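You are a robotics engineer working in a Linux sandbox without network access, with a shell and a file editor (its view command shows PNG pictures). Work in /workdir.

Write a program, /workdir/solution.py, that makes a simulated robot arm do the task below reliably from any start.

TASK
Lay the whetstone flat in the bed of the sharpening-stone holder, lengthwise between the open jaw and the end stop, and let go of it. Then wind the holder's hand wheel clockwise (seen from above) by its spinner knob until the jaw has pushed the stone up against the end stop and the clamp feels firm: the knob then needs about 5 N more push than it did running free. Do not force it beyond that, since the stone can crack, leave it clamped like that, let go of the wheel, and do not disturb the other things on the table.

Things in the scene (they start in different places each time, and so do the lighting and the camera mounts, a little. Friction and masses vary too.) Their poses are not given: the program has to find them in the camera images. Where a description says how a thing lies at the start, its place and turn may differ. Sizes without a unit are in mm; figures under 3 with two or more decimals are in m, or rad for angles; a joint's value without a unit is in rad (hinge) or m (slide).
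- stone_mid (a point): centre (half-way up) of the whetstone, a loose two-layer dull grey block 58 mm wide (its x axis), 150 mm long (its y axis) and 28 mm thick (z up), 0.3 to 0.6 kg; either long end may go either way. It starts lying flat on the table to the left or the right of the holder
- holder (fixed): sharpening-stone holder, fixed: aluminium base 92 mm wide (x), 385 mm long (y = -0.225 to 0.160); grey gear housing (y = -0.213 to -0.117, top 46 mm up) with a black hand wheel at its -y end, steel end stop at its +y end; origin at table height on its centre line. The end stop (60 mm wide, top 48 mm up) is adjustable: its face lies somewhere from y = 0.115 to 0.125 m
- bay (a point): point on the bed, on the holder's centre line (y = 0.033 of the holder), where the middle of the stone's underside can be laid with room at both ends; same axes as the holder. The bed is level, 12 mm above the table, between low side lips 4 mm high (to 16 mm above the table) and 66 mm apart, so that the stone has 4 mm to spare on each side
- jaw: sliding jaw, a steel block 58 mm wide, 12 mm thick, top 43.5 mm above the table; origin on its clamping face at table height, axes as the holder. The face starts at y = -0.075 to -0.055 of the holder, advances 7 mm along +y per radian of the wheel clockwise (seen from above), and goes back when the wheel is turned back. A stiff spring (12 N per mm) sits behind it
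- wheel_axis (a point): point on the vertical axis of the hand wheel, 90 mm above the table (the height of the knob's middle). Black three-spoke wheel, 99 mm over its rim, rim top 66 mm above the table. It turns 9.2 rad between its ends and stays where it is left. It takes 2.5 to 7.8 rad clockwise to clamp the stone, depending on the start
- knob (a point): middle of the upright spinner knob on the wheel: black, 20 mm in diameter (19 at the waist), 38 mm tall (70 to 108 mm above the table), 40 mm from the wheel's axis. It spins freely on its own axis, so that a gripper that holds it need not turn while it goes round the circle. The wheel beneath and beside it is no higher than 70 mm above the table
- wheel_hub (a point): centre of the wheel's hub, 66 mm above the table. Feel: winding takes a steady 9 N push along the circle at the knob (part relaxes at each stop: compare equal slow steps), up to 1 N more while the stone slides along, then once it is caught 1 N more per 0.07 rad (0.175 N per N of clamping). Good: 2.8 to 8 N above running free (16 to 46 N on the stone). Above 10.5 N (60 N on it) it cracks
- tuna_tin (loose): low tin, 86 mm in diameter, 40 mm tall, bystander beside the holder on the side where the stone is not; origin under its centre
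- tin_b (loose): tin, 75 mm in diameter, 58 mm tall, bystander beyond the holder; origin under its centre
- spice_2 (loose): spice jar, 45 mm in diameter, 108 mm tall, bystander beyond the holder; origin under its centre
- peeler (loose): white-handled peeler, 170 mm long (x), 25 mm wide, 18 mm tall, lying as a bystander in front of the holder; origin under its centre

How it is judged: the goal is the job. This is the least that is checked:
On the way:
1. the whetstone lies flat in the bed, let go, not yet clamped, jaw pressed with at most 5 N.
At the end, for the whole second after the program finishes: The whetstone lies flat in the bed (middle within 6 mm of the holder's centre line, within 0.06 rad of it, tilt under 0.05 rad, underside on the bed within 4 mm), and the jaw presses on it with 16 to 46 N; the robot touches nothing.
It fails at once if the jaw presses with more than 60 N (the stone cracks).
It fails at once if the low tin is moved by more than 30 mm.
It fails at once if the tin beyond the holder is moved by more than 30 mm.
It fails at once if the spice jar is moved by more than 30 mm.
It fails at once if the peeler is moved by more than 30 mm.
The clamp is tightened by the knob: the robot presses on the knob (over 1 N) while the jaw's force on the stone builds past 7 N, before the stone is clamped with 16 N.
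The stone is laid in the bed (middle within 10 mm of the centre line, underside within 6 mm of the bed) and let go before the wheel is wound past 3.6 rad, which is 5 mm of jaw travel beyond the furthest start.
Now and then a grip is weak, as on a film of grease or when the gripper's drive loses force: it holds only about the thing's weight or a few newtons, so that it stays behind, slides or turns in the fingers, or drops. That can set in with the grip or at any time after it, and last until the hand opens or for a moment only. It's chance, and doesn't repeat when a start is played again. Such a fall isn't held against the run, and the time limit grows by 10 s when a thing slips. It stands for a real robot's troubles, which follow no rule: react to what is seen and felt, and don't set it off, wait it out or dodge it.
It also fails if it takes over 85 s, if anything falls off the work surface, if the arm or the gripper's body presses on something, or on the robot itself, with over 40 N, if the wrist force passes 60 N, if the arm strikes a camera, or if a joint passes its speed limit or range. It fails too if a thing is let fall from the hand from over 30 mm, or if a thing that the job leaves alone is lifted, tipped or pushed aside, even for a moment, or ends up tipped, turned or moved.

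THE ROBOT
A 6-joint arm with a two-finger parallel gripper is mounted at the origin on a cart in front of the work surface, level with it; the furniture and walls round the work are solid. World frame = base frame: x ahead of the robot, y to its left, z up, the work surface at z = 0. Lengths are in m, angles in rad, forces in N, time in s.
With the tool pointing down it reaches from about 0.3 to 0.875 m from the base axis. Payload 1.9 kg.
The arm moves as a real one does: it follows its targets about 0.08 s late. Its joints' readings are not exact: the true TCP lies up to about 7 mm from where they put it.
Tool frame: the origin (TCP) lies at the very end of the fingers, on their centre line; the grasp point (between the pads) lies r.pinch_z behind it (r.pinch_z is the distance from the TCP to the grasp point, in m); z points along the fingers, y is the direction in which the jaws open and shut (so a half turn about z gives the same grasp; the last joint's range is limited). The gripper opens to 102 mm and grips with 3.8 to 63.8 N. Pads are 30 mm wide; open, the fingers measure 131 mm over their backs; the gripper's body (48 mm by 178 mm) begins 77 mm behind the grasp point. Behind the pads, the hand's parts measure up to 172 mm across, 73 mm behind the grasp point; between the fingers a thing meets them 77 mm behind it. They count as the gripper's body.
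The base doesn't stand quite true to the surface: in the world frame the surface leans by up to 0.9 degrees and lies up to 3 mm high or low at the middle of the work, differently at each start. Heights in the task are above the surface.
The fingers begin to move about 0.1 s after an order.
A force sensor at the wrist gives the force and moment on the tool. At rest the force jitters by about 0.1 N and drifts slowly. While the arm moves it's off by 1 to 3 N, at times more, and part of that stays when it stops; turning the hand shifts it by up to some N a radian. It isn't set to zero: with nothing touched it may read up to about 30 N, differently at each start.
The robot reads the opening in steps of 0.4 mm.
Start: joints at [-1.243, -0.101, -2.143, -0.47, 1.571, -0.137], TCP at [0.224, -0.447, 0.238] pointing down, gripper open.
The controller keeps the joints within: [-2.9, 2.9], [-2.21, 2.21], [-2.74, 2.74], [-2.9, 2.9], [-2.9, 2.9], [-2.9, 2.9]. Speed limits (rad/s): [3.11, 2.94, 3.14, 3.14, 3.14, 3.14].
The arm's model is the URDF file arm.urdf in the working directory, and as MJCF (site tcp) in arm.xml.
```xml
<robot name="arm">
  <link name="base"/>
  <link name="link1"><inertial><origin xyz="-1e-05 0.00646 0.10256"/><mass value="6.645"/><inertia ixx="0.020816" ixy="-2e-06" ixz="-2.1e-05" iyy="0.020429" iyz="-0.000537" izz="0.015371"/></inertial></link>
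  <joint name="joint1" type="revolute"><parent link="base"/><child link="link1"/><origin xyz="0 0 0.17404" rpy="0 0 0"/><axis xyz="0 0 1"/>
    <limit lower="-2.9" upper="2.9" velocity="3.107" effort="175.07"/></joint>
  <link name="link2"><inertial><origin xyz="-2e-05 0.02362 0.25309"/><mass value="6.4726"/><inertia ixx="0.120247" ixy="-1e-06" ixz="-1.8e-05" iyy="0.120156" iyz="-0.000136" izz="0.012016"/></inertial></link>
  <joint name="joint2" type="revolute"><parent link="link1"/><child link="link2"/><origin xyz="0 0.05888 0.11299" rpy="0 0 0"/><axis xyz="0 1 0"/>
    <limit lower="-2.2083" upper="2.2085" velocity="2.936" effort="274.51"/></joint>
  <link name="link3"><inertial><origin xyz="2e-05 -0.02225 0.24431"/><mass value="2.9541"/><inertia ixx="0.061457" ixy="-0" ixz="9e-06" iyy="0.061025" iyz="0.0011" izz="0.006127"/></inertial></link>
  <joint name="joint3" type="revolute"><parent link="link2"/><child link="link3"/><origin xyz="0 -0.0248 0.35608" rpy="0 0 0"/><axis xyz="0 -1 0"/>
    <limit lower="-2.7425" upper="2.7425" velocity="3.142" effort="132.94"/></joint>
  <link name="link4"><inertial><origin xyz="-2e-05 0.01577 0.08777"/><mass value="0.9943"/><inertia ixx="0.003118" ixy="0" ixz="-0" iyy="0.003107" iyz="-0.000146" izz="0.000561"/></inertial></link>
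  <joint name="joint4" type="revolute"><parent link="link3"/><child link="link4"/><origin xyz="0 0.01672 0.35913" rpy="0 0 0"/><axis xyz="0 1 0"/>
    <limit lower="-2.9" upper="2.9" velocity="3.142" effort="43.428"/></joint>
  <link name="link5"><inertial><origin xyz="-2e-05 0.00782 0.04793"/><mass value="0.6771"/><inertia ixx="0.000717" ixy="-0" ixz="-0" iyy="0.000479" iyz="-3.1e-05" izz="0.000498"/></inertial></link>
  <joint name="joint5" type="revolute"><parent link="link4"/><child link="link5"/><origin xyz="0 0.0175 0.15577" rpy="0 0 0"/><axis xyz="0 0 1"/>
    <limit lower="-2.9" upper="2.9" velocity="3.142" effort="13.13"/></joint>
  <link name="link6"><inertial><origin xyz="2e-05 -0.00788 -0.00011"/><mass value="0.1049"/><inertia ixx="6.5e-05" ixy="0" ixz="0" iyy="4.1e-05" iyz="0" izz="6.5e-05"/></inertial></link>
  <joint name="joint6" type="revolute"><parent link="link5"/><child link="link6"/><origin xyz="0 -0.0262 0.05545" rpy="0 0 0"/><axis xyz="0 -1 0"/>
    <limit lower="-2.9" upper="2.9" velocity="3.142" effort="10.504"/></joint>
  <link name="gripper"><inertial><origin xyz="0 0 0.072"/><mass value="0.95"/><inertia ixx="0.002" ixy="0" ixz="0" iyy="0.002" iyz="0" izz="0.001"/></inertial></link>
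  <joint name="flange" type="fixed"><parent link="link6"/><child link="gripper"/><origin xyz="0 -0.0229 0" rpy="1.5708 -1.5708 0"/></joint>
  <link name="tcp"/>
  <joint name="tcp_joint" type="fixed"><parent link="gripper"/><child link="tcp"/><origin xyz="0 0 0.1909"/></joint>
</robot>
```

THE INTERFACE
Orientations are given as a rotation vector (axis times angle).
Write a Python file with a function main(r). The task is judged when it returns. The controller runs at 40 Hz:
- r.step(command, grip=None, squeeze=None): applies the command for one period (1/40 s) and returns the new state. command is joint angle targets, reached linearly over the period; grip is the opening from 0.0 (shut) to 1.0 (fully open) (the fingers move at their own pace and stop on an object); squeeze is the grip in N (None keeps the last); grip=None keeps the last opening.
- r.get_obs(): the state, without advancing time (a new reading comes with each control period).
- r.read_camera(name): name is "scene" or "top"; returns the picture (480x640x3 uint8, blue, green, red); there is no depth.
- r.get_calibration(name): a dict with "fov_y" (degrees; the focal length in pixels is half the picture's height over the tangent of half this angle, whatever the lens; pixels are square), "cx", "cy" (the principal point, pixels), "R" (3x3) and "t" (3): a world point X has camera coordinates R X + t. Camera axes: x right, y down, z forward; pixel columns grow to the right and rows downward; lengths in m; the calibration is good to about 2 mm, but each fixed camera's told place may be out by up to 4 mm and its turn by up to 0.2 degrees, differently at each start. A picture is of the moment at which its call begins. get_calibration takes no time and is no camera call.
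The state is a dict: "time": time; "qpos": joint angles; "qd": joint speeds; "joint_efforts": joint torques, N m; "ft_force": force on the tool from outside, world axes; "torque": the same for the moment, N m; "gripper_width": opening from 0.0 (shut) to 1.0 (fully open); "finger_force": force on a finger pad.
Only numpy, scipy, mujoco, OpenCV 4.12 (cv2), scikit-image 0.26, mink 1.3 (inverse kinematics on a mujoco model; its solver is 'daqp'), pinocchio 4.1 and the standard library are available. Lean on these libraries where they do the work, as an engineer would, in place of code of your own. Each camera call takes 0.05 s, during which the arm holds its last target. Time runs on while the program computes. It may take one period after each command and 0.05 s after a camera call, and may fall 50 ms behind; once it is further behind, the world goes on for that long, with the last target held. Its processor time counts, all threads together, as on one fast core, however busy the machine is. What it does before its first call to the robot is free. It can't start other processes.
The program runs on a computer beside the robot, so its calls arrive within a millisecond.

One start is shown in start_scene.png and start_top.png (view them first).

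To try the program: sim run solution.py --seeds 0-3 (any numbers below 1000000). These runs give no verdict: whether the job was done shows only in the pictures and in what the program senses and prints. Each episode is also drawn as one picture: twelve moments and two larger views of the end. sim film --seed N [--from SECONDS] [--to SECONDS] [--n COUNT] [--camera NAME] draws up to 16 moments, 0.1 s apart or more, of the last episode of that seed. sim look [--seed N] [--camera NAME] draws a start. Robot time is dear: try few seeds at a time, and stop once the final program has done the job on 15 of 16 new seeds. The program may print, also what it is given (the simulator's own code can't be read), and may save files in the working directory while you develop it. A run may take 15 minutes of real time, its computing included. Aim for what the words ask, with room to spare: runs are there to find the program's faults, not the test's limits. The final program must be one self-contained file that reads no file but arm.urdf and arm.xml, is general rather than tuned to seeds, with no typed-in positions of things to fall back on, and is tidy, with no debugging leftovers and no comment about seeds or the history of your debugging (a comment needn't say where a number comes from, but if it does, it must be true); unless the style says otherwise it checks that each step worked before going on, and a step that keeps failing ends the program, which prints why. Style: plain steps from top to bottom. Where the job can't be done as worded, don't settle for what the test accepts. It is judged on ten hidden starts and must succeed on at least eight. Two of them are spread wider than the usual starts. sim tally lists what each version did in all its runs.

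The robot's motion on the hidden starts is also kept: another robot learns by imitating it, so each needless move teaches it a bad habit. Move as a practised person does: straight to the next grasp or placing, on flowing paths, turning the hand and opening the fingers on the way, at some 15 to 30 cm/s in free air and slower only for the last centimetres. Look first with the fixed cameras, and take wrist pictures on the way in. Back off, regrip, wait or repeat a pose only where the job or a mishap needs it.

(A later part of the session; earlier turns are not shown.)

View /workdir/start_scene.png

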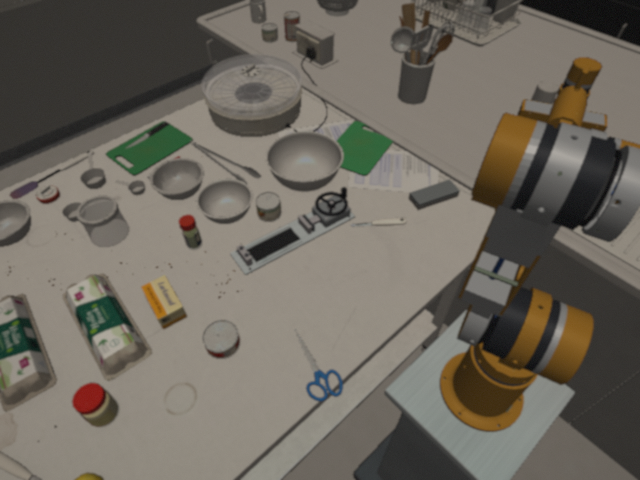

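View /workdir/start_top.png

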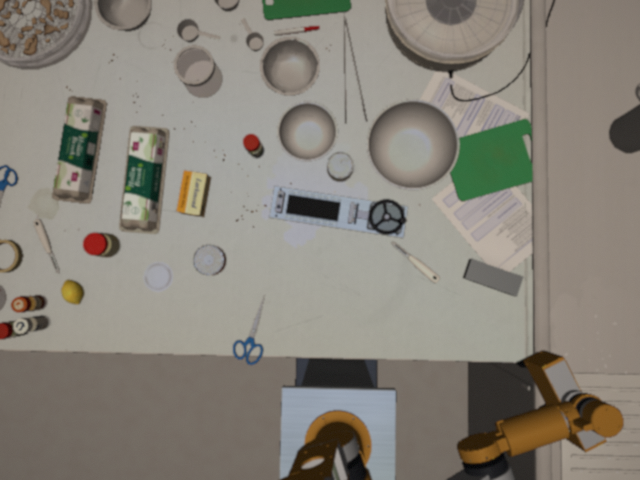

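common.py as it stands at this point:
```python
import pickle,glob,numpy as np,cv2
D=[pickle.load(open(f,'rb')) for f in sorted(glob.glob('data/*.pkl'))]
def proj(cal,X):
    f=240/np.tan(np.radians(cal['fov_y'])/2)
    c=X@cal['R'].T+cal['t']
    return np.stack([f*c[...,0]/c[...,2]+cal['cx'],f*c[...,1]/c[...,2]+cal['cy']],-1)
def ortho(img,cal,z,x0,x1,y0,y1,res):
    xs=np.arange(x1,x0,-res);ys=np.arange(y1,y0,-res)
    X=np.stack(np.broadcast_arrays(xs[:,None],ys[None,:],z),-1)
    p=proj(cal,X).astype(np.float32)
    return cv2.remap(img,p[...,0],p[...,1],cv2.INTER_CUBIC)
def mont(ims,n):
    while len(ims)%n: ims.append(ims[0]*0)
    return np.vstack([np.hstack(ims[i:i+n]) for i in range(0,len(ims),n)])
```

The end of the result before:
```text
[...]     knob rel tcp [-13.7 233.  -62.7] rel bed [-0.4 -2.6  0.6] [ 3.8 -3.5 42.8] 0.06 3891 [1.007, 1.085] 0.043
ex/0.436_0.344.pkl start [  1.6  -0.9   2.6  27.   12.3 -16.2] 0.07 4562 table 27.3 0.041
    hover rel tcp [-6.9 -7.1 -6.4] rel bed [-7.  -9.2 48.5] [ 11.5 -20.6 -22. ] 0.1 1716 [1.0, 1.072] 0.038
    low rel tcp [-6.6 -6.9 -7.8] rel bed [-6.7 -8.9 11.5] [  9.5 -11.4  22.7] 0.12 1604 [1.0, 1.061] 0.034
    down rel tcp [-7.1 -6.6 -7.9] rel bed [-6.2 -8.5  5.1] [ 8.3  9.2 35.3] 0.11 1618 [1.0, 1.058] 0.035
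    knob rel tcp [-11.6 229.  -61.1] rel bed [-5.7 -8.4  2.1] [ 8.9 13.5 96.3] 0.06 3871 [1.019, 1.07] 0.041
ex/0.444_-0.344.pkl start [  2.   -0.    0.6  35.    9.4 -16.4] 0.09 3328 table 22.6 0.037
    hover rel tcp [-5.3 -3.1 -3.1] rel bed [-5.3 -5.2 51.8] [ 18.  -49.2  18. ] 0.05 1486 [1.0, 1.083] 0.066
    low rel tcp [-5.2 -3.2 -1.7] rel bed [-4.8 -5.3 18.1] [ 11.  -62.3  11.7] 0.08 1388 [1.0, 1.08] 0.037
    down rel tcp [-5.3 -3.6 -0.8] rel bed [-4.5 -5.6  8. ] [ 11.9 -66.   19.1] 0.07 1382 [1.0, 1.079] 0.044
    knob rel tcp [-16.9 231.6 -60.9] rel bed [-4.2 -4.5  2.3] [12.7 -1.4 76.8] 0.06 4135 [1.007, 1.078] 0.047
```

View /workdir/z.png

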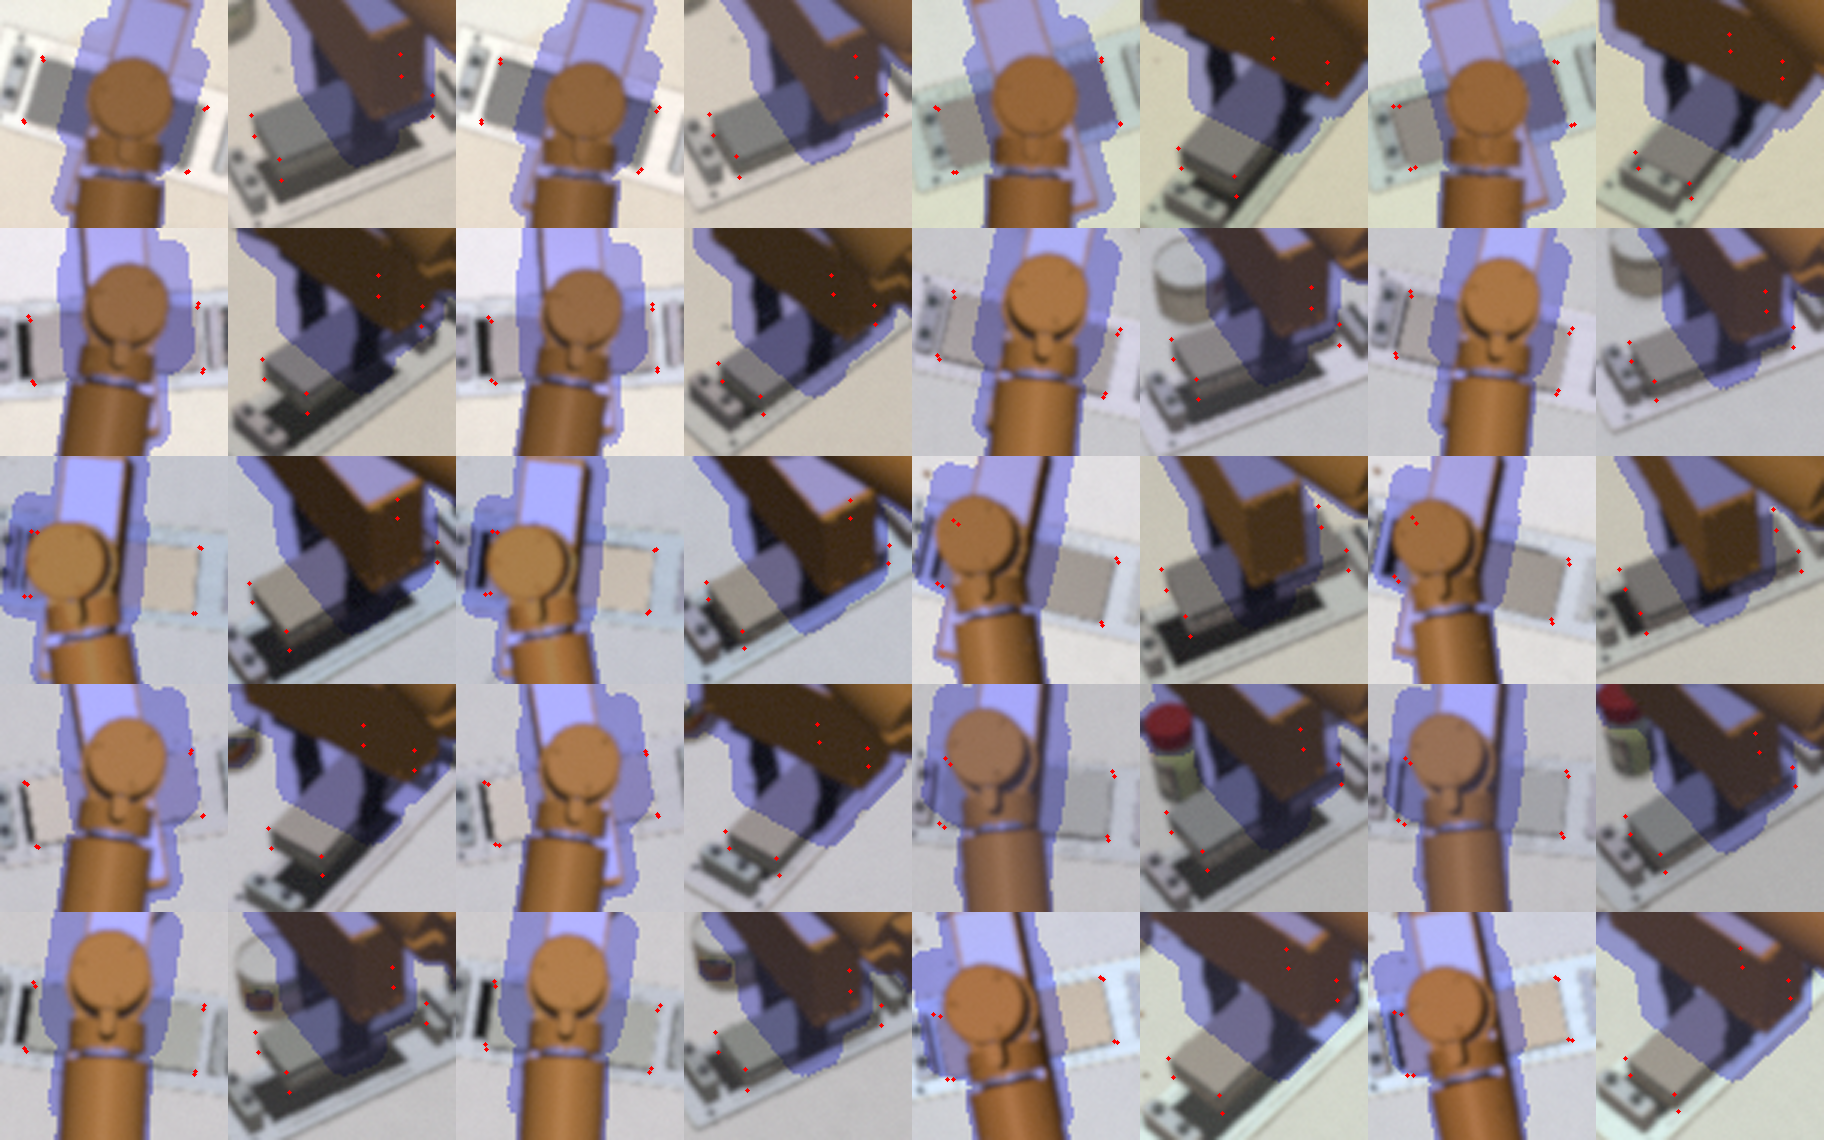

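```bash
cd /workdir; cat > solution.py <<'E'
"""Lay the whetstone in its holder and clamp it with the hand wheel.

The fixed cameras find the holder, the knob and the stone. The held stone is measured against the
holder just above the bed, which cancels the errors of the arm and the cameras. The clamp is set by feel.

Poses are arrays: the holder's is (x, y, z, yaw), the stone's is (x, y, z, yaw, pitch, roll) of its middle.
"""
import cv2
import mink
import mujoco
import numpy as np
from scipy.ndimage import gaussian_filter1d
from scipy.optimize import least_squares
from scipy.spatial.transform import Rotation

cv2.setNumThreads(1)

# The things (m). Places on the holder are in the holder's frame.
STONE = np.array([0.058, 0.150, 0.028])
BED_Z = 0.012
SEAT = np.array([0, 0.030, BED_Z + STONE[2] / 2])  # the laid stone's middle, clear of jaw and stop
STOP_Y, STOP_TOP = 0.115, 0.048
MAT_X, MAT_Y = 0.0265, (-0.034, 0.114)  # the black mat in the bed, measured in pictures
RIM_R, RIM_Z = 0.0435, 0.060  # middle of the wheel's rim, measured in pictures
AXIS_Y, CRANK = -0.165, 0.040
KNOB_WIDTH = 0.019
TALL = 0.108  # top of the knob and of the spice jar
AREA = (0.22, 0.86, -0.64, 0.64)  # the part of the table that is searched: x from, to, y from, to

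# The robot.
DT = 0.025
MAX_OPENING = 0.102
DROOP = 0.005  # the fingertips lie about this much lower than the joints say, measured by touching the table
SPEED, TURN_RATE = 0.26, 1.7
STONE_SQUEEZE, KNOB_SQUEEZE = 50.0, 40.0
KNOB_OPENING = 0.052
HOVER_Z = STOP_TOP + 0.032  # TCP height at which the held stone clears the end stop

# Winding: pushes in N along the knob's circle, speeds in rad/s.
FREE_PUSH, CLAMP_PUSH = 9.0, 5.0
WIND_FAST, WIND_SLOW = 0.9, 0.25
WHEEL_RANGE = 9.2

ATTEMPTS = 4
UP = np.array([0.0, 0.0, 1.0])
CORNERS = np.array([[x, y, z] for x in (-1, 1) for y in (-1, 1) for z in (-1, 1)], float)
FACES = [[1, 5, 7, 3], [0, 1, 3, 2], [4, 6, 7, 5], [0, 4, 5, 1], [2, 3, 7, 6]]  # top and sides

# How far a stone's pose is expected to differ from a guess at it.
LEVEL = np.array([0.010, 0.010, 0.008, 0.050, 0.005, 0.005])
HELD = np.array([0.010, 0.010, 0.008, 0.015, 0.005, 0.005])
LOOSE = np.array([0.015, 0.015, 0.015, 0.150, 0.200, 0.100])
GOOD_FIT = 0.2


class Failure(Exception):
    """A step could not be done."""


# ---------------------------------------------------------------- geometry

def rot_z(angle):
    c, s = np.cos(angle), np.sin(angle)
    return np.array([[c, -s, 0], [s, c, 0], [0, 0, 1]])


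def heading(angle):
    return rot_z(angle)[:, 0]


def to_world(pose, points):
    return np.asarray(points) @ rot_z(pose[3]).T + pose[:3]


def to_local(pose, points):
    return (points - pose[:3]) @ rot_z(pose[3])


def at_height(point, z):
    return np.array([point[0], point[1], z])


def box(low, high):
    return (np.add(low, high) + CORNERS * np.subtract(high, low)) / 2


def wheel_points(radius, z, angles):
    return np.stack(np.broadcast_arrays(radius * np.cos(angles), AXIS_Y + radius * np.sin(angles), z), -1)


def stone_corners(pose):
    return Rotation.from_euler("ZXY", pose[3:]).apply(CORNERS * STONE / 2) + pose[:3]


def half_turns_off(angle):
    """The angle reduced to +-pi/2: stone and hand are the same after a half turn."""
    return (angle + np.pi / 2) % np.pi - np.pi / 2


def nearest_on_line(points, start, end):
    """Seen from above, the places between start and end that are nearest to the points."""
    along = (end - start)[:2]
    share = np.clip((points[..., :2] - start[:2]) @ along / (along @ along + 1e-12), 0, 1)
    return start + np.multiply.outer(share, end - start)


def ease(share):
    share = np.clip(share, 0, 1)
    return share * share * (3 - 2 * share)


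def rounded(corners):
    """Points along a polyline with its corners rounded off, and the distance to each."""
    line = [corners[0]]
    t = np.linspace(0, 1, 25)[:, None]
    for before, corner, after in zip(corners, corners[1:], corners[2:]):
        ends = []
        for neighbour in (before, after):
            length = np.linalg.norm(neighbour - corner) + 1e-9
            ends.append(corner + (neighbour - corner) * min(0.5, max(0.05 / length, 0.15)))
        line += list((1 - t) ** 2 * ends[0] + 2 * t * (1 - t) * corner + t ** 2 * ends[1])
    line = np.array(line + [corners[-1]])
    return line, np.r_[0, np.cumsum(np.linalg.norm(np.diff(line, axis=0), axis=1))]


# ---------------------------------------------------------------- the arm

class Arm:
    """Moves the hand, pointing down. Its yaw is the direction in which the jaws shut."""

    def __init__(self, r):
        model = mujoco.MjModel.from_xml_path("arm.xml")
        self.commanded, self.measured = mink.Configuration(model), mink.Configuration(model)
        self.task = mink.FrameTask("tcp", "site", position_cost=1.0, orientation_cost=0.3)
        self.r = r
        self.obs = r.get_obs()
        self.commanded.update(self.obs["qpos"])
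        frame = self.commanded.get_transform_frame_to_world("tcp", "site")
        jaws = frame.rotation().as_matrix()[:, 1]
        self.target, self.yaw = frame.translation().copy(), np.arctan2(jaws[1], jaws[0])
        self.home = self.target.copy()
        self.zero = self.obs["ft_force"]

    @property
    def tcp(self):
        self.measured.update(self.obs["qpos"])
        return self.measured.get_transform_frame_to_world("tcp", "site").translation().copy()

    @property
    def force(self):
        return self.obs["ft_force"] - self.zero

    @property
    def opening(self):
        return self.obs["gripper_width"] * MAX_OPENING

    def step(self, target=None, yaw=None, opening=None, squeeze=None):
        self.target = self.target if target is None else target
        self.yaw = self.yaw if yaw is None else yaw
        down = mink.SO3.from_matrix(rot_z(self.yaw) @ [[0, 1, 0], [1, 0, 0], [0, 0, -1]])
        self.task.set_target(mink.SE3.from_rotation_and_translation(down, self.target))
        for _ in range(2):
            self.commanded.integrate_inplace(mink.solve_ik(self.commanded, [self.task], 1.0, "daqp", 1e-8), 1.0)
        grip = None if opening is None else opening / MAX_OPENING
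        self.obs = self.r.step(self.commanded.q, grip=grip, squeeze=squeeze)

    def settle(self):
        """Let the arm catch up with its target, and zero the force sensor there."""
        readings = []
        for _ in range(7):
            self.step()
            readings.append(self.obs["ft_force"])
        self.zero = np.mean(readings[-3:], axis=0)

    def open(self, opening):
        for _ in range(30):
            self.step(opening=opening, squeeze=KNOB_SQUEEZE)
            if self.opening > opening - 0.004:
                return
        raise Failure("the fingers do not open")

    def yaw_for(self, point, direction):
        """Of the yaws that line the jaws up with direction at point, the one needing the least turning."""
        swing = np.arctan2(point[1], point[0]) - np.arctan2(self.target[1], self.target[0])
        turns = half_turns_off(direction - self.yaw) + np.pi * np.array([-1, 0, 1])
        in_range = np.abs(self.commanded.q[5] + swing - turns) < 2.5
        return self.yaw + min(turns[in_range], key=lambda turn: abs(turn) + abs(swing - turn))

    def move(self, points, yaw=None, opening=None, lead=0.0, speed=SPEED, end_speed=0.0, go_on=lambda: True):
        """Flow through the points. Hand and fingers turn and open after the first `lead` metres and are
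        done before the last stretch. Returns False if go_on() or a bump ended the move early."""
        line, distance = rounded([self.target, *points])
        length, first_yaw = distance[-1], self.yaw
        turn = 0.0 if yaw is None else yaw - first_yaw
        span = max(length - lead - 0.035, 0.01)
        speed = min(speed, TURN_RATE * span / (1.5 * abs(turn) + 1e-9), np.sqrt(0.5 * length) + 1e-3)
        rise, fall = 0.1 + 1.3 * speed, 0.2 + 1.7 * speed
        duration = length / speed + (rise + fall) / 2
        times = np.arange(DT / 2, duration, DT)
        pace = ease(times / rise) * (end_speed + (speed - end_speed) * ease((duration - times) / fall))
        braking = 1.0
        done = 0.0
        for stride in pace * length / pace.sum():
            if braking < 1 or not go_on():
                braking -= 0.125
            done += stride * braking
            self.step(np.array([np.interp(done, distance, axis) for axis in line.T]),
                      first_yaw + turn * ease((done - lead) / span), opening if done >= lead else None)
            if np.linalg.norm(self.force) > 18:
                self.step(self.tcp)
                return False
            if braking <= 0:
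                break
        return braking == 1

    def travel(self, goal, height, **how):
        """Rise to height if below it, cross over (bowing out round the base), and come down on goal."""
        start, above = at_height(self.target, max(self.target[2], height)), at_height(goal, max(goal[2], height))
        points = [start] if start[2] > self.target[2] + 0.002 else []
        nearest = nearest_on_line(np.zeros(3), start, above)
        radius = np.hypot(*nearest[:2])
        if radius < 0.34:
            points.append(nearest * [0.38 / radius, 0.38 / radius, 1])
        if above[2] > goal[2] + 0.002:
            points.append(above)
        return self.move(points + [goal], lead=max(start[2] - self.target[2] - 0.02, 0), **how)


# ---------------------------------------------------------------- seeing

class View:
    """One calibrated picture."""

    def __init__(self, image, calibration):
        self.image = image.astype(np.float32)
        self.grey = cv2.cvtColor(self.image, cv2.COLOR_BGR2GRAY)
        self.R, self.t = np.array(calibration["R"]), np.array(calibration["t"])
        self.focal = image.shape[0] / 2 / np.tan(np.radians(calibration["fov_y"]) / 2)
        self.centre = np.array([calibration["cx"], calibration["cy"]])
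        self.hidden = np.zeros(self.grey.shape, np.uint8)  # pixels that tell nothing about the stone
        self.background = None  # the same picture without stone

    def project(self, points):
        camera = points @ self.R.T + self.t
        return self.focal * camera[..., :2] / camera[..., 2:] + self.centre

    def sample(self, image, points):
        pixels = self.project(points).astype(np.float32)
        return cv2.remap(image, pixels[..., 0], pixels[..., 1], cv2.INTER_CUBIC, borderMode=cv2.BORDER_REPLICATE)

    def silhouette(self, points, margin):
        mask = np.zeros(self.grey.shape, np.uint8)
        cv2.fillConvexPoly(mask, cv2.convexHull(np.round(self.project(points)).astype(np.int32)), 1)
        return cv2.dilate(mask, cv2.getStructuringElement(cv2.MORPH_ELLIPSE, (2 * margin + 1,) * 2))


def take_pictures(r):
    return [View(r.read_camera(name), r.get_calibration(name)) for name in ("top", "scene")]


def table_grid(z, step):
    x, y = np.meshgrid(np.arange(*AREA[:2], step), np.arange(*AREA[2:], step))
    return np.dstack([x, y, np.full_like(x, z)])


def spot_holder(top):
    """Rough pose of the holder: the wheel is a dark ring, and the dark mat shows which way it points."""
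    step = 0.003
    points = table_grid(RIM_Z, step)
    off_rim = np.hypot(*np.mgrid[-22:23, -22:23]) * step - RIM_R
    rim, outside, inside = (np.exp(-((off_rim - offset) / 0.004) ** 2) for offset in (0, 0.014, -0.014))
    kernel = (outside + inside) / (outside + inside).sum() - rim / rim.sum()
    score = cv2.filter2D(np.log(top.sample(top.grey, points).clip(0) + 10), -1, kernel)
    axis = at_height(points[np.unravel_index(score.argmax(), score.shape)], 0)

    lines = np.array([[x, y, BED_Z] for x in (-0.036, -0.018, 0.018, 0.036) for y in np.linspace(*MAT_Y, 20)])
    poses = [np.r_[axis - rot_z(yaw) @ [0, AXIS_Y, 0], yaw] for yaw in np.arange(-np.pi, np.pi, 0.02)]
    shades = top.sample(top.grey, np.array([to_world(pose, lines) for pose in poses])).reshape(-1, 4, 20)
    contrast = np.minimum(shades[:, 0] - shades[:, 1], shades[:, 3] - shades[:, 2]).mean(1)
    return poses[contrast.argmax()]


def fit_holder(view, pose):
    """Refine the holder's pose in one picture, on the mat's edges and the rim's dark middle."""
    along, across = np.linspace(MAT_Y[0] + 0.008, MAT_Y[1] - 0.035, 20), np.linspace(-0.018, 0.018, 8)
    angles = np.linspace(0, 2 * np.pi, 36, endpoint=False)
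    edges = [[side * MAT_X, y, BED_Z] for side in (-1, 1) for y in along] + [[x, MAT_Y[0], BED_Z] for x in across]
    marks = np.vstack([edges, wheel_points(RIM_R, RIM_Z, angles)])
    normals = np.array([[side, 0, 0] for side in (-1, 1) for _ in along] + [[0, -1, 0] for _ in across]
                       + [heading(angle) for angle in angles])
    design = np.c_[normals[:, :2], np.cross(marks, normals)[:, 2]]
    for reach in (0.018, 0.008, 0.005):
        offsets = np.arange(-reach, reach, 0.00025)
        shades = view.sample(view.grey, to_world(pose, marks[:, None] + offsets[:, None] * normals[:, None]))
        shades = gaussian_filter1d(shades, 3, mode="nearest")
        found = offsets[np.vstack([np.gradient(shades[:len(edges)], axis=1), -shades[len(edges):]]).argmax(1)]
        fit = least_squares(lambda change: design @ change - found, np.zeros(3), loss="soft_l1", f_scale=0.0007)
        pose = pose + np.r_[rot_z(pose[3]) @ [*fit.x[:2], 0], fit.x[2]]
    if np.median(np.abs(fit.fun)) > 0.002:
        raise Failure("the holder is not to be seen")
    return pose


def find_knob(views, holder):
    """The knob's angle on the wheel, in the holder's frame: it stands at the end of one of the spokes."""
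    top = views[0]
    angles = np.radians(np.arange(360))
    spokes = top.sample(top.grey, to_world(holder, wheel_points(np.linspace(0.017, 0.032, 6)[:, None], RIM_Z, angles)))
    choices = angles[gaussian_filter1d(spokes.mean(0).reshape(3, 120).mean(0), 3, mode="wrap").argmin()::120]
    body = np.array([0.006 * heading(angle) + z * UP for angle in angles[::45] for z in np.linspace(0.080, 0.104, 5)])
    points = to_world(holder, wheel_points(CRANK, 0, choices)[:, None] + body)
    return choices[sum(view.sample(view.grey, points).mean(1) for view in views).argmin()]


def spot_stone(views, z, possible):
    """Rough pose of the stone with its middle at height z: the best plain grey rectangle of its size.
    `possible` has a mask for each view of where the stone may be."""
    step = 0.004
    points = table_grid(z + STONE[2] / 2, step)
    maps = []
    for view, mask in zip(views, possible):
        plan, allowed = view.sample(view.image, points), view.sample(mask.astype(np.float32), points)
        gx, gy = cv2.Sobel(plan, -1, 1, 0, scale=1 / 8), cv2.Sobel(plan, -1, 0, 1, scale=1 / 8)
        xx, xy, yy = (gx * gx).mean(2), (gx * gy).mean(2), (gy * gy).mean(2)
        scale = xx + yy + 4
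        coloured = np.ptp(plan, axis=2) > 0.3 * plan.max(2)
        maps.append([allowed * (xx - yy) / scale, allowed * 2 * xy / scale,
                     np.max([(xx + yy) / scale, coloured, 1 - allowed], axis=0)])
    edge_cos, edge_sin, not_plain = np.mean(maps, axis=0, dtype=np.float32)

    window = np.dstack([*np.meshgrid(*2 * [np.arange(-23, 24) * step]), np.zeros((47, 47))])
    best_score, best = -np.inf, None
    for yaw in np.arange(0, np.pi, np.pi / 40):
        x, y, _ = np.moveaxis(np.abs(window @ rot_z(yaw)) - STONE / 2, 2, 0)
        sides, ends = np.exp(-(x / 0.004) ** 2) * (y < 0), np.exp(-(y / 0.004) ** 2) * (x < 0)
        inside = (x < -0.009) & (y < -0.009)
        lengthwise = cv2.addWeighted(edge_cos, np.cos(2 * yaw), edge_sin, np.sin(2 * yaw), 0)
        score = (cv2.filter2D(lengthwise, -1, 0.6 * sides / sides.sum() - 0.4 * ends / ends.sum())
                 - cv2.filter2D(not_plain, -1, inside / inside.sum()))
        if score.max() > best_score:
            best_score = score.max()
            best = np.r_[points[np.unravel_index(score.argmax(), score.shape)][:2], z, yaw, 0, 0]
    return best


def coverage(quad, pixels, blur):
    """The share of each blurred pixel that a quadrilateral covers."""
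    edges = quad[[1, 2, 3, 0]] - quad
    normals = edges[:, ::-1] * [1, -1] / np.linalg.norm(edges, axis=1, keepdims=True)
    depth = normals.astype(np.float32) @ pixels - (normals * quad).sum(1, keepdims=True).astype(np.float32)
    inside = np.tanh(depth * np.float32(0.85 / blur)) / 2
    return np.maximum(inside[0] + inside[2], 0) * np.maximum(inside[1] + inside[3], 0)


def drawing_errors(pose, patches, blur):
    """What is left of the pictures after drawing the stone over the background, each face in its best colour."""
    corners = stone_corners(pose)
    errors = []
    for view, pixels, seen, behind in patches:
        flat = view.project(corners)
        facing = [flat[face] for face in FACES if cv2.contourArea(flat[face].astype(np.float32), True) < -1]
        cover = np.array([coverage(quad, pixels, blur) for quad in facing])
        rest = seen - behind * (1 - cover.sum(0))[:, None]
        colours = np.linalg.solve(cover @ cover.T + 0.3 * np.eye(len(facing)), cover @ rest + 0.3 * 60)
        errors.append((rest - cover.T @ colours).ravel())
    return np.concatenate(errors)


def fit_stone(views, guess, spread):
    """Fit the stone to both pictures, blurred at first and then sharp. Returns its pose and the misfit:
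    the share of the difference from the background that the stone does not explain."""
    change = np.zeros(6)
    for softening, margin, stride in ((2.0, 8, 3), (0.3, 3, 1)):
        patches = []
        for view in views:
            rows, cols = np.nonzero(view.silhouette(stone_corners(guess + change * spread), margin) > view.hidden)
            if len(rows) > 100:
                rows, cols = rows[::stride], cols[::stride]
                seen, behind = (cv2.GaussianBlur(image, (0, 0), softening)[rows, cols]
                                for image in (view.image, view.background))
                patches.append((view, np.array([cols, rows], np.float32), seen, behind))
        if not patches:
            return guess, np.inf
        blur = np.hypot(BLUR, softening)

        def residuals(trial):
            errors = drawing_errors(guess + trial * spread, patches, blur)
            return np.r_[errors / np.sqrt(64 + 8 * np.abs(errors)), 4 * trial]

        def slopes(trial):
            here = residuals(trial)
            return np.array([(residuals(trial + nudge) - here) / 0.02 for nudge in 0.02 * np.eye(6)]).T

        change = least_squares(residuals, change, slopes, method="lm", ftol=2e-3, max_nfev=14).x
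    pose = guess + change * spread
    difference = np.concatenate([(seen - behind).ravel() for _, _, seen, behind in patches])
    return pose, np.abs(drawing_errors(pose, patches, blur)).sum() / np.abs(difference).sum()


def best_fit(views, guesses, spread):
    return min((fit_stone(views, guess, spread) for guess in guesses), key=lambda fit: fit[1])


class Scene:
    """What is known of the table, from a first look with the arm out of the way."""

    def __init__(self, r):
        self.first = views = take_pictures(r)

        # The cameras disagree by some mm: take the mean, and shift both so that they agree on the bed.
        rough = spot_holder(views[0])
        seen = [fit_holder(view, rough) for view in views]
        seats = [to_world(pose, SEAT) for pose in seen]
        self.seat, yaw = np.mean(seats, axis=0), seen[0][3]
        self.holder = np.r_[self.seat - rot_z(yaw) @ SEAT, yaw]
        for view, seat in zip(views, seats):
            view.t += view.R @ (seat - self.seat)
        self.knob_angle = find_knob(views, self.holder)

        base = to_world(self.holder, box((-0.046, -0.225, 0), (0.046, 0.160, BED_Z)))
        rough = spot_stone(views, STONE[2] / 2, [1 - view.silhouette(base, 0) for view in views])
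        for view in views:
            patch = view.silhouette(stone_corners(rough), 4)
            view.background = cv2.inpaint(view.image.astype(np.uint8), patch, 3, cv2.INPAINT_TELEA).astype(np.float32)
        self.stone, misfit = fit_stone(views, rough, LEVEL)
        if misfit > 2 * GOOD_FIT:
            raise Failure("the stone is not to be seen")
        self.stone[2] = (self.stone[2] + rough[2]) / 2  # the seen and the nominal height are about equally good

        # Tall things to lift the stone over: the knob's circle, and jars, known by their red caps.
        points = table_grid(TALL, 0.006)
        _, green, red = cv2.split(views[0].sample(views[0].image, points))
        wheel = to_world(self.holder, wheel_points(0.05, TALL, np.linspace(0, 2 * np.pi, 24)))
        self.tall = np.vstack([wheel, points[red > 1.6 * green]])

        self.arm_error = np.zeros(3)  # where the cameras see the hand, less where the joints put it

    def look(self, arm):
        """New pictures, with the first ones as their background and the robot and the end stop masked."""
        hand = np.r_[arm.tcp - DROOP * UP, arm.yaw]
        backs = arm.opening / 2 + 0.018
        solids = [to_world(hand, box((-backs, -0.015, 0), (backs, 0.015, 0.085))),
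                  to_world(hand, box((-0.089, -0.024, 0.085), (0.089, 0.024, 0.160))),
                  to_world(hand, box((-0.024, -0.024, 0.160), (0.024, 0.024, 0.240)))]
        stop = to_world(self.holder, box((-0.030, STOP_Y, BED_Z), (0.030, STOP_Y + 0.025, STOP_TOP)))
        views = take_pictures(arm.r)
        for view, first in zip(views, self.first):
            exposure = np.median(view.image[::8, ::8] / (first.image[::8, ::8] + 0.01), axis=(0, 1))
            view.t, view.background = first.t, first.background * exposure
            orange = view.image[..., 2] > 1.7 * view.image[..., 0] + 5
            view.hidden = cv2.dilate(orange.astype(np.uint8), np.ones((5, 5))) | view.silhouette(stop, 0)
            for solid in solids:
                view.hidden |= view.silhouette(solid, 3)
        return views

    def is_seated(self, stone):
        """Whether the stone lies flat in the bed, and not on a lip, the jaw or the stop."""
        underside = to_local(self.holder, stone_corners(stone))[::2]
        outside, raised = np.abs(underside[:, 0]).max() - STONE[0] / 2, underside[:, 2].max() - BED_Z
        on_lip = outside > 0.003 and raised > 0.0035
        return outside < 0.006 and raised < 0.008 and not on_lip and abs(underside[:, 1].mean() - SEAT[1]) < 0.04


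# ---------------------------------------------------------------- the stone

def holds_stone(arm):
    return abs(arm.opening - STONE[0]) < 0.006


def pick_stone(arm, scene):
    """Grip the stone across its middle, by its upper half."""
    grasp = scene.stone[:3] - scene.arm_error + DROOP * UP
    far = np.linalg.norm((grasp - arm.target)[:2]) > 0.05
    height = TALL + 0.025 if far else grasp[2] + 0.05
    if not arm.travel(grasp, height, yaw=arm.yaw_for(grasp, scene.stone[3]), opening=0.092):
        return False
    for _ in range(30):
        arm.step(opening=0.0, squeeze=STONE_SQUEEZE)
        if arm.obs["finger_force"] > 0.8 * STONE_SQUEEZE:
            break
    return holds_stone(arm)


def carry_stone(arm, scene):
    """Bring the stone above the bed, no higher than the things on the way need."""
    hover = at_height(scene.seat - scene.arm_error, HOVER_Z)
    gap = np.linalg.norm((scene.tall - nearest_on_line(scene.tall, arm.target, hover))[:, :2], axis=1).min()
    height = HOVER_Z if gap > 0.105 else HOVER_Z + TALL - STOP_TOP + 0.005
    turn = half_turns_off(scene.holder[3] - arm.yaw)
    return arm.travel(hover, height, yaw=arm.yaw_for(hover, arm.yaw + turn), go_on=lambda: holds_stone(arm))


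def lay_stone(arm, scene):
    """Measure the held stone against the holder, lower it between the lips until it rests, and let go."""
    arm.settle()
    views, tcp = scene.look(arm), arm.tcp
    guess = np.r_[tcp - DROOP * UP, scene.holder[3], 0, 0]
    stone, misfit = fit_stone(views, guess, HELD)
    if misfit > 0.6 * GOOD_FIT:
        tipped = [guess + [0, 0, -0.005, 0, pitch, 0] for pitch in (-0.5, 0, 0.5)]
        other, other_misfit = best_fit(views, tipped, HELD + [0, 0, 0.005, 0, 0.3, 0])
        if other_misfit < 0.8 * misfit:
            stone, misfit = other, other_misfit
    print(f"held stone: {np.round(1000 * to_local(scene.holder, stone[:3]), 1)} mm in the holder's frame, "
          f"tipped by {stone[4]:.2f} rad, misfit {misfit:.2f}")
    if not holds_stone(arm):
        return False
    across = heading(scene.holder[3])
    scene.arm_error = across * (across @ (stone[:3] - tcp))

    rest = tcp + scene.seat - stone[:3]
    sticks_out = stone[2] - STONE[2] / 2 - stone_corners(stone)[:, 2].min()  # the low end of a tipped stone
    near = at_height(rest, min(rest[2] + sticks_out + 0.005, tcp[2] - 0.006))
    arm.move([at_height(rest, tcp[2] - 0.005), near], yaw=arm.yaw + scene.holder[3] - stone[3],
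             speed=0.09, end_speed=0.008, go_on=lambda: holds_stone(arm))
    while holds_stone(arm) and arm.force[2] < 4 and arm.target[2] > rest[2] - 0.006:
        arm.step(arm.target - 0.008 * DT * UP)

    # A stone that has tipped in the fingers touches early: slacken the grip and let the bed level it.
    if arm.target[2] > rest[2] + 0.005:
        while holds_stone(arm) and arm.force[2] < 18 and arm.target[2] > rest[2] + 0.001:
            arm.step(arm.target - 0.012 * DT * UP, squeeze=6.0)
    laid = holds_stone(arm)
    arm.open(0.076)
    arm.zero = arm.obs["ft_force"]
    return laid


def withdraw(arm):
    """Take the arm out of the cameras' way."""
    if not arm.travel(arm.home, TALL + 0.05, yaw=arm.yaw_for(arm.home, arm.yaw)):
        raise Failure("the arm bumped into something")
    arm.settle()


def find_stone_again(arm, scene):
    """After a mishap: let go, and look for the stone from above where it happened, or else from afar."""
    arm.open(0.080)
    arm.zero = arm.obs["ft_force"]
    arm.move([at_height(arm.target, max(arm.target[2] + 0.005, TALL + 0.03))])
    arm.settle()
    for from_afar in (False, True):
        if from_afar:
            withdraw(arm)
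        views = scene.look(arm)
        changed = [cv2.dilate((np.abs(view.image - view.background).max(2) > 9).astype(np.uint8), np.ones((5, 5)))
                   for view in views]
        guesses = [scene.stone, np.r_[scene.seat, scene.holder[3], 0, 0]]
        guesses += [spot_stone(views, z, changed) for z in (STONE[2] / 2, 0.032, 0.050)]
        stone, misfit = best_fit(views, guesses, LOOSE)
        print(f"stone seen at {np.round(stone, 3)}, misfit {misfit:.2f}")
        if misfit < (1.5 if from_afar else 0.7) * GOOD_FIT:
            return stone
    raise Failure("the stone was lost and is not to be found lying flat")


# ---------------------------------------------------------------- the wheel

def reach_knob(arm, scene):
    """Set the open fingers round the knob. The jaws lie along the holder: the arm gives most in that
    direction, and the fingers stay away from the things behind the wheel."""
    knob = to_world(scene.holder, wheel_points(CRANK, 0.082 + DROOP, scene.knob_angle)) - scene.arm_error
    if not arm.travel(knob, TALL + 0.030, yaw=arm.yaw_for(knob, scene.holder[3] + np.pi / 2), opening=KNOB_OPENING):
        raise Failure("the hand bumped into something on its way to the knob")
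    arm.settle()


def grip_knob(arm):
    """Close gently, giving way to the finger that touches first, and then squeeze."""
    jaws = heading(arm.yaw)
    order, squeeze = arm.opening, 8.0
    for _ in range(120):
        order = max(order - 0.045 * DT, 0.0)
        if arm.opening < KNOB_WIDTH + 0.0015:
            squeeze += 4.0
        arm.step(arm.target + 0.0012 * DT * jaws * (jaws @ arm.force), opening=order, squeeze=squeeze)
        if squeeze >= KNOB_SQUEEZE:
            arm.step(opening=0.0)
            return holds_knob(arm)
    return False


def holds_knob(arm):
    return abs(arm.opening - KNOB_WIDTH) < 0.003


def wind(arm, scene, free_run):
    """Lead the knob clockwise, giving way across its circle, until it takes CLAMP_PUSH more than running
    free. Returns False if the knob slipped, with the hand back where the knob stayed. The pushes felt while
    running free are added to free_run."""
    angle = scene.holder[3] + scene.knob_angle
    centre = arm.target - CRANK * heading(angle)
    last_firm, pushes, rate = arm.tcp, [], 0.0
    while True:
        angle -= rate * DT
        arm.step(centre + CRANK * heading(angle))
        tcp, force = arm.tcp, arm.force
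        bearing = np.arctan2(*(tcp - centre)[1::-1])
        outward = heading(bearing)
        centre = centre + DT * (0.0005 * outward * (outward @ force) + 0.0002 * UP * force[2])
        pushes.append(force @ heading(bearing + np.pi / 2))

        free = np.median(free_run) if len(free_run) > 30 else FREE_PUSH
        extra = np.mean(pushes[-4:]) - free
        if extra > -2 and holds_knob(arm):
            last_firm, scene.knob_angle = tcp, bearing - scene.holder[3]
        slack = extra < -3.5 and len(pushes) > 24
        if slack or not holds_knob(arm) or np.linalg.norm(force) > 35:
            arm.open(0.045)
            arm.zero = arm.obs["ft_force"]
            arm.move([last_firm], speed=0.05)
            arm.settle()
            return False
        if extra > CLAMP_PUSH:
            print(f"clamped: {free + extra:.1f} N on the knob, against {free:.1f} N running free")
            return True
        if rate == WIND_FAST:
            free_run.append(pushes[-1])
        if len(free_run) * WIND_FAST * DT > WHEEL_RANGE or len(pushes) * DT > 20:
            raise Failure("the wheel turns on without getting firm")
        wanted = np.interp(extra, [1.8, 3.3], [WIND_FAST, WIND_SLOW])
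        rate = min(wanted, rate + 2.5 * DT)


def let_go_of_knob(arm):
    arm.open(0.040)
    arm.zero = arm.obs["ft_force"]
    arm.move([at_height(arm.target, TALL + 0.05)])
    arm.settle()


# ---------------------------------------------------------------- the job

def stone_in_bed(arm, scene):
    """Look at the stone where it was laid, and tell whether it is seated."""
    scene.stone, misfit = fit_stone(scene.look(arm), np.r_[scene.seat, scene.holder[3], 0, 0], LOOSE / 2)
    print(f"stone in the bed: {np.round(1000 * to_local(scene.holder, scene.stone[:3]), 1)} mm, "
          f"turned by {np.round(scene.stone[3:] - [scene.holder[3], 0, 0], 3)} rad, misfit {misfit:.2f}")
    return misfit < GOOD_FIT and scene.is_seated(scene.stone)


def do_job(r):
    arm = Arm(r)
    scene = Scene(r)

    # Lay the stone in the bed, and check it once the hand is at the knob, where it does not hide it.
    for _ in range(ATTEMPTS):
        if scene.is_seated(scene.stone) or (pick_stone(arm, scene) and carry_stone(arm, scene) and lay_stone(arm, scene)):
            reach_knob(arm, scene)
            if stone_in_bed(arm, scene):
                break
        print("the stone slipped or is not seated: trying again")
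        scene.stone = find_stone_again(arm, scene)
    else:
        raise Failure("the stone could not be laid in the bed")

    # Wind until the clamp feels firm.
    free_run = []
    for _ in range(ATTEMPTS):
        if not grip_knob(arm):
            print("the knob was missed: looking for it again")
            let_go_of_knob(arm)
            withdraw(arm)
            scene.knob_angle = find_knob(scene.look(arm), scene.holder)
            reach_knob(arm, scene)
        elif wind(arm, scene, free_run):
            break
        else:
            print("the knob slipped: gripping it again")
    else:
        let_go_of_knob(arm)
        raise Failure("the knob could not be kept hold of")

    # Let go, and check that the stone has ended up flat against the stop.
    let_go_of_knob(arm)
    if not stone_in_bed(arm, scene) or to_local(scene.holder, scene.stone[:3])[1] + STONE[1] / 2 < STOP_Y - 0.004:
        raise Failure("the wheel is firm, but the stone is not seen flat against the stop")


def main(r):
    try:
        do_job(r)
        print("done")
    except Failure as failure:
        print("stopped:", failure)
E
sed -i 's/^GOOD_FIT = 0.2/GOOD_FIT = 0.2  # see fit_stone\nBLUR = 0.9  # of the pictures, in pixels/' solution.py
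cat > t7.py <<'E'
from common import *
import solution as S, time, os, sys
np.set_printoptions(linewidth=200,suppress=True,precision=1)
class R:
    def __init__(s,d): s.d=d
    def read_camera(s,n): return s.d[n][0]
    def get_calibration(s,n): return s.d[n][1]
class A:
    def __init__(s,p,o): s.r=R(p);s.tcp=p['tcp'];s.yaw=p['yaw'];s.opening=o
if __name__=='__main__':
  for b in (0.7,0.9,1.1,1.3):
    S.BLUR=b;out=[]
    for d in D[:30]:
        t=time.process_time();sc=S.Scene(R(d));t=time.process_time()-t
        p,q=S.fit_stone(sc.first,sc.stone,S.LOOSE);out.append([q*100,*(p[4:]*1000),t*1000,(p[2]-.014)*1000])
    print(b,np.mean(out,0),np.std(out,0),np.max(out,0))
  S.BLUR=float(sys.argv[1])
  for f in sorted(glob.glob('ex/*'),key=os.path.getmtime):
    d=pickle.load(open(f,'rb'));P={p['tag']:p for p in d['pics']};sc=S.Scene(R(P['start']));H=sc.holder;print(f,(sc.stone[:3]-d['S'][:3])*1000)
    for tag in('hover','low','knob'):
        if tag not in P: continue
        t=time.process_time();a=A(P[tag],.058 if tag!='knob' else .045);V=sc.look(a)
        s,q=S.fit_stone(V,np.r_[a.tcp-S.DROOP*S.UP,H[3],0,0],S.HELD) if tag!='knob' else S.fit_stone(V,np.r_[sc.seat,H[3],0,0],S.LOOSE/2)
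        print('   ',tag,((s[:3]-a.tcp)@S.rot_z(H[3]))*1000,(S.to_local(H,s[:3])-S.SEAT)*1000,(s[3:]-[H[3],0,0])*1000,round(q,2),sc.is_seated(s),round(time.process_time()-t,3))
E
OMP_NUM_THREADS=1 python3 t7.py 1.0
```

```text
0.7 [  8.1  12.7 -12.7 315.6   0.2] [ 2.9 19.7 30.5 17.   3.7] [ 15.3  57.2  36.  373.8   6.7]
0.9 [  7.8  13.4 -18.  307.9   0.4] [ 3.  19.1 27.  12.1  3.8] [ 15.3  54.5  26.6 352.8   7.3]
1.1 [  8.4  13.6 -21.4 313.6   0.5] [ 3.1 18.8 30.  13.4  3.8] [ 15.7  52.3  35.6 347.3   7.7]
1.3 [  9.7  13.5 -22.2 310.1   0.6] [ 3.1 18.8 37.   9.8  3.8] [ 16.8  50.7  66.  335.4   7.6]
ex/0.528_-0.436.pkl [ 4.2 -7.2 11.6]
    hover [-4.2  7.4 -2.9] [-6.   7.6 47.1] [ 1.5 -1.9 -0.1] 0.08 False 0.047
    low [-4.   7.7 -3. ] [-5.2  7.8 11.9] [ 0.4 -0.7  1.2] 0.09 False 0.05
    knob [  5.7 243.3 -56. ] [-4.8  8.2  2.6] [ -2.9   9.8 100.9] 0.07 False 0.056
ex/0.404_0.464.pkl [ 3.2  3.  16.4]
    hover [-3.4 10.6 -0.4] [-5.5 11.6 49.6] [11.2 -0.3  0.4] 0.07 False 0.048
    low [-2.3 10.9 -0.4] [-3.9 11.7 14.5] [ 4.6 -0.1  1.6] 0.08 False 0.046
    knob [ 35.2 223.3 -56.1] [-3.1 12.   2.1] [10.5 16.4 61.1] 0.06 False 0.063
ex/0.508_-0.420.pkl [ 2.5 -3.5 13.7]
    hover [-2.9 -4.8 -4.5] [-5.  -4.3 50.6] [ 7.6 -1.4  0.3] 0.07 False 0.049
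    low [-2.5 -4.9 -5. ] [-4.3 -4.4 14.7] [ 5.7 -1.   0.6] 0.08 False 0.052
    knob [ 13.7 227.9 -61.4] [-3.8 -4.4  1.8] [ 6.3 -1.  65.9] 0.07 False 0.046
ex/0.508_0.312.pkl [ 4.3  0.6 12.7]
    hover [-4.5  4.3 -8.3] [-6.3  4.3 46.6] [-0.4 -1.7  0.6] 0.06 False 0.042
    low [-4.6  3.8 -7.9] [-6.4  3.9 11.4] [-2.1 -1.1  0.8] 0.07 False 0.045
    knob [-36.2 223.7 -61.8] [-5.3  4.4  1.4] [-5.  -4.9 86.7] 0.06 False 0.074
ex/0.436_-0.280.pkl [ 1.7 -1.3 14.1]
    hover [-1.4 -6.2 -7.5] [-3.2 -6.  47.4] [ 9.2 -1.5 -0.5] 0.06 False 0.062
    low [-1.3 -5.9 -8.1] [-2.4 -5.5 11.9] [ 6.6 -1.2 -0.4] 0.06 False 0.059
    knob [-41.7 192.7 -62.2] [-2.7 -5.2  1.2] [  0.5   7.9 -40.8] 0.05 True 0.058
ex/0.508_-0.380.pkl [ 5.4 -8.3 10.1]
    hover [-4.8 -9.6 -4.9] [-6.7 -9.5 50.1] [ 2.4 -1.3  1.1] 0.08 False 0.057
    low [-4.4 -9.3 -5.4] [-5.9 -9.2 14.3] [-2.3 -1.7  1.5] 0.08 False 0.049
    knob [-41.1 199.6 -61.1] [-4.3 -8.1  2.2] [-19.5  -0.7 140.5] 0.07 False 0.055
ex/0.476_-0.236.pkl [ 0.4  1.1 15.7]
    hover [-2.7  1.6 -4. ] [-4.8  2.5 50.8] [19.5 -1.9 -0.4] 0.06 False 0.053
    low [-1.5  1.9 -4.9] [-3.3  2.6 14.7] [15.7 -0.5  0.4] 0.06 False 0.046
ex/0.452_-0.244.pkl [ 2.5  0.7 15.2]
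    hover [ 0.4 -0.1 -7.3] [-1.5  0.1 47.5] [11.6 -1.4  0.4] 0.08 False 0.049
    low [-0.1 -0.2 -8. ] [-1.9  0.  11.3] [ 6.4 -0.9  0.8] 0.07 False 0.048
    knob [-12.  233.8 -62.5] [-0.4  0.5  0.8] [ 4.4 -3.3 33.6] 0.06 True 0.055
ex/0.436_0.344.pkl [ 3.6 -0.2 14.9]
    hover [-4.7 -6.  -6.9] [-6.8 -6.  47.9] [13.7 -2.4 -0.4] 0.07 False 0.053
    low [-4.3 -6.  -7.9] [-6.4 -5.8 11.4] [ 9.4 -1.4  0.3] 0.09 False 0.052
    knob [ -9.4 229.9 -61. ] [-5.6 -5.5  2.2] [ 8.6 12.4 77.1] 0.06 False 0.054
ex/0.444_-0.344.pkl [ 3.8  0.5 14.5]
    hover [-3.2 -2.4 -5.9] [-5.3 -1.7 49. ] [14.7 -3.   0.2] 0.05 False 0.047
    low [-2.9 -2.2 -5.3] [-4.4 -1.5 14.5] [10.4 -3.   0.2] 0.08 False 0.055
    knob [-14.8 232.  -60.9] [-4.  -1.4  2.4] [12.5 -2.8 59.1] 0.06 False 0.055
```

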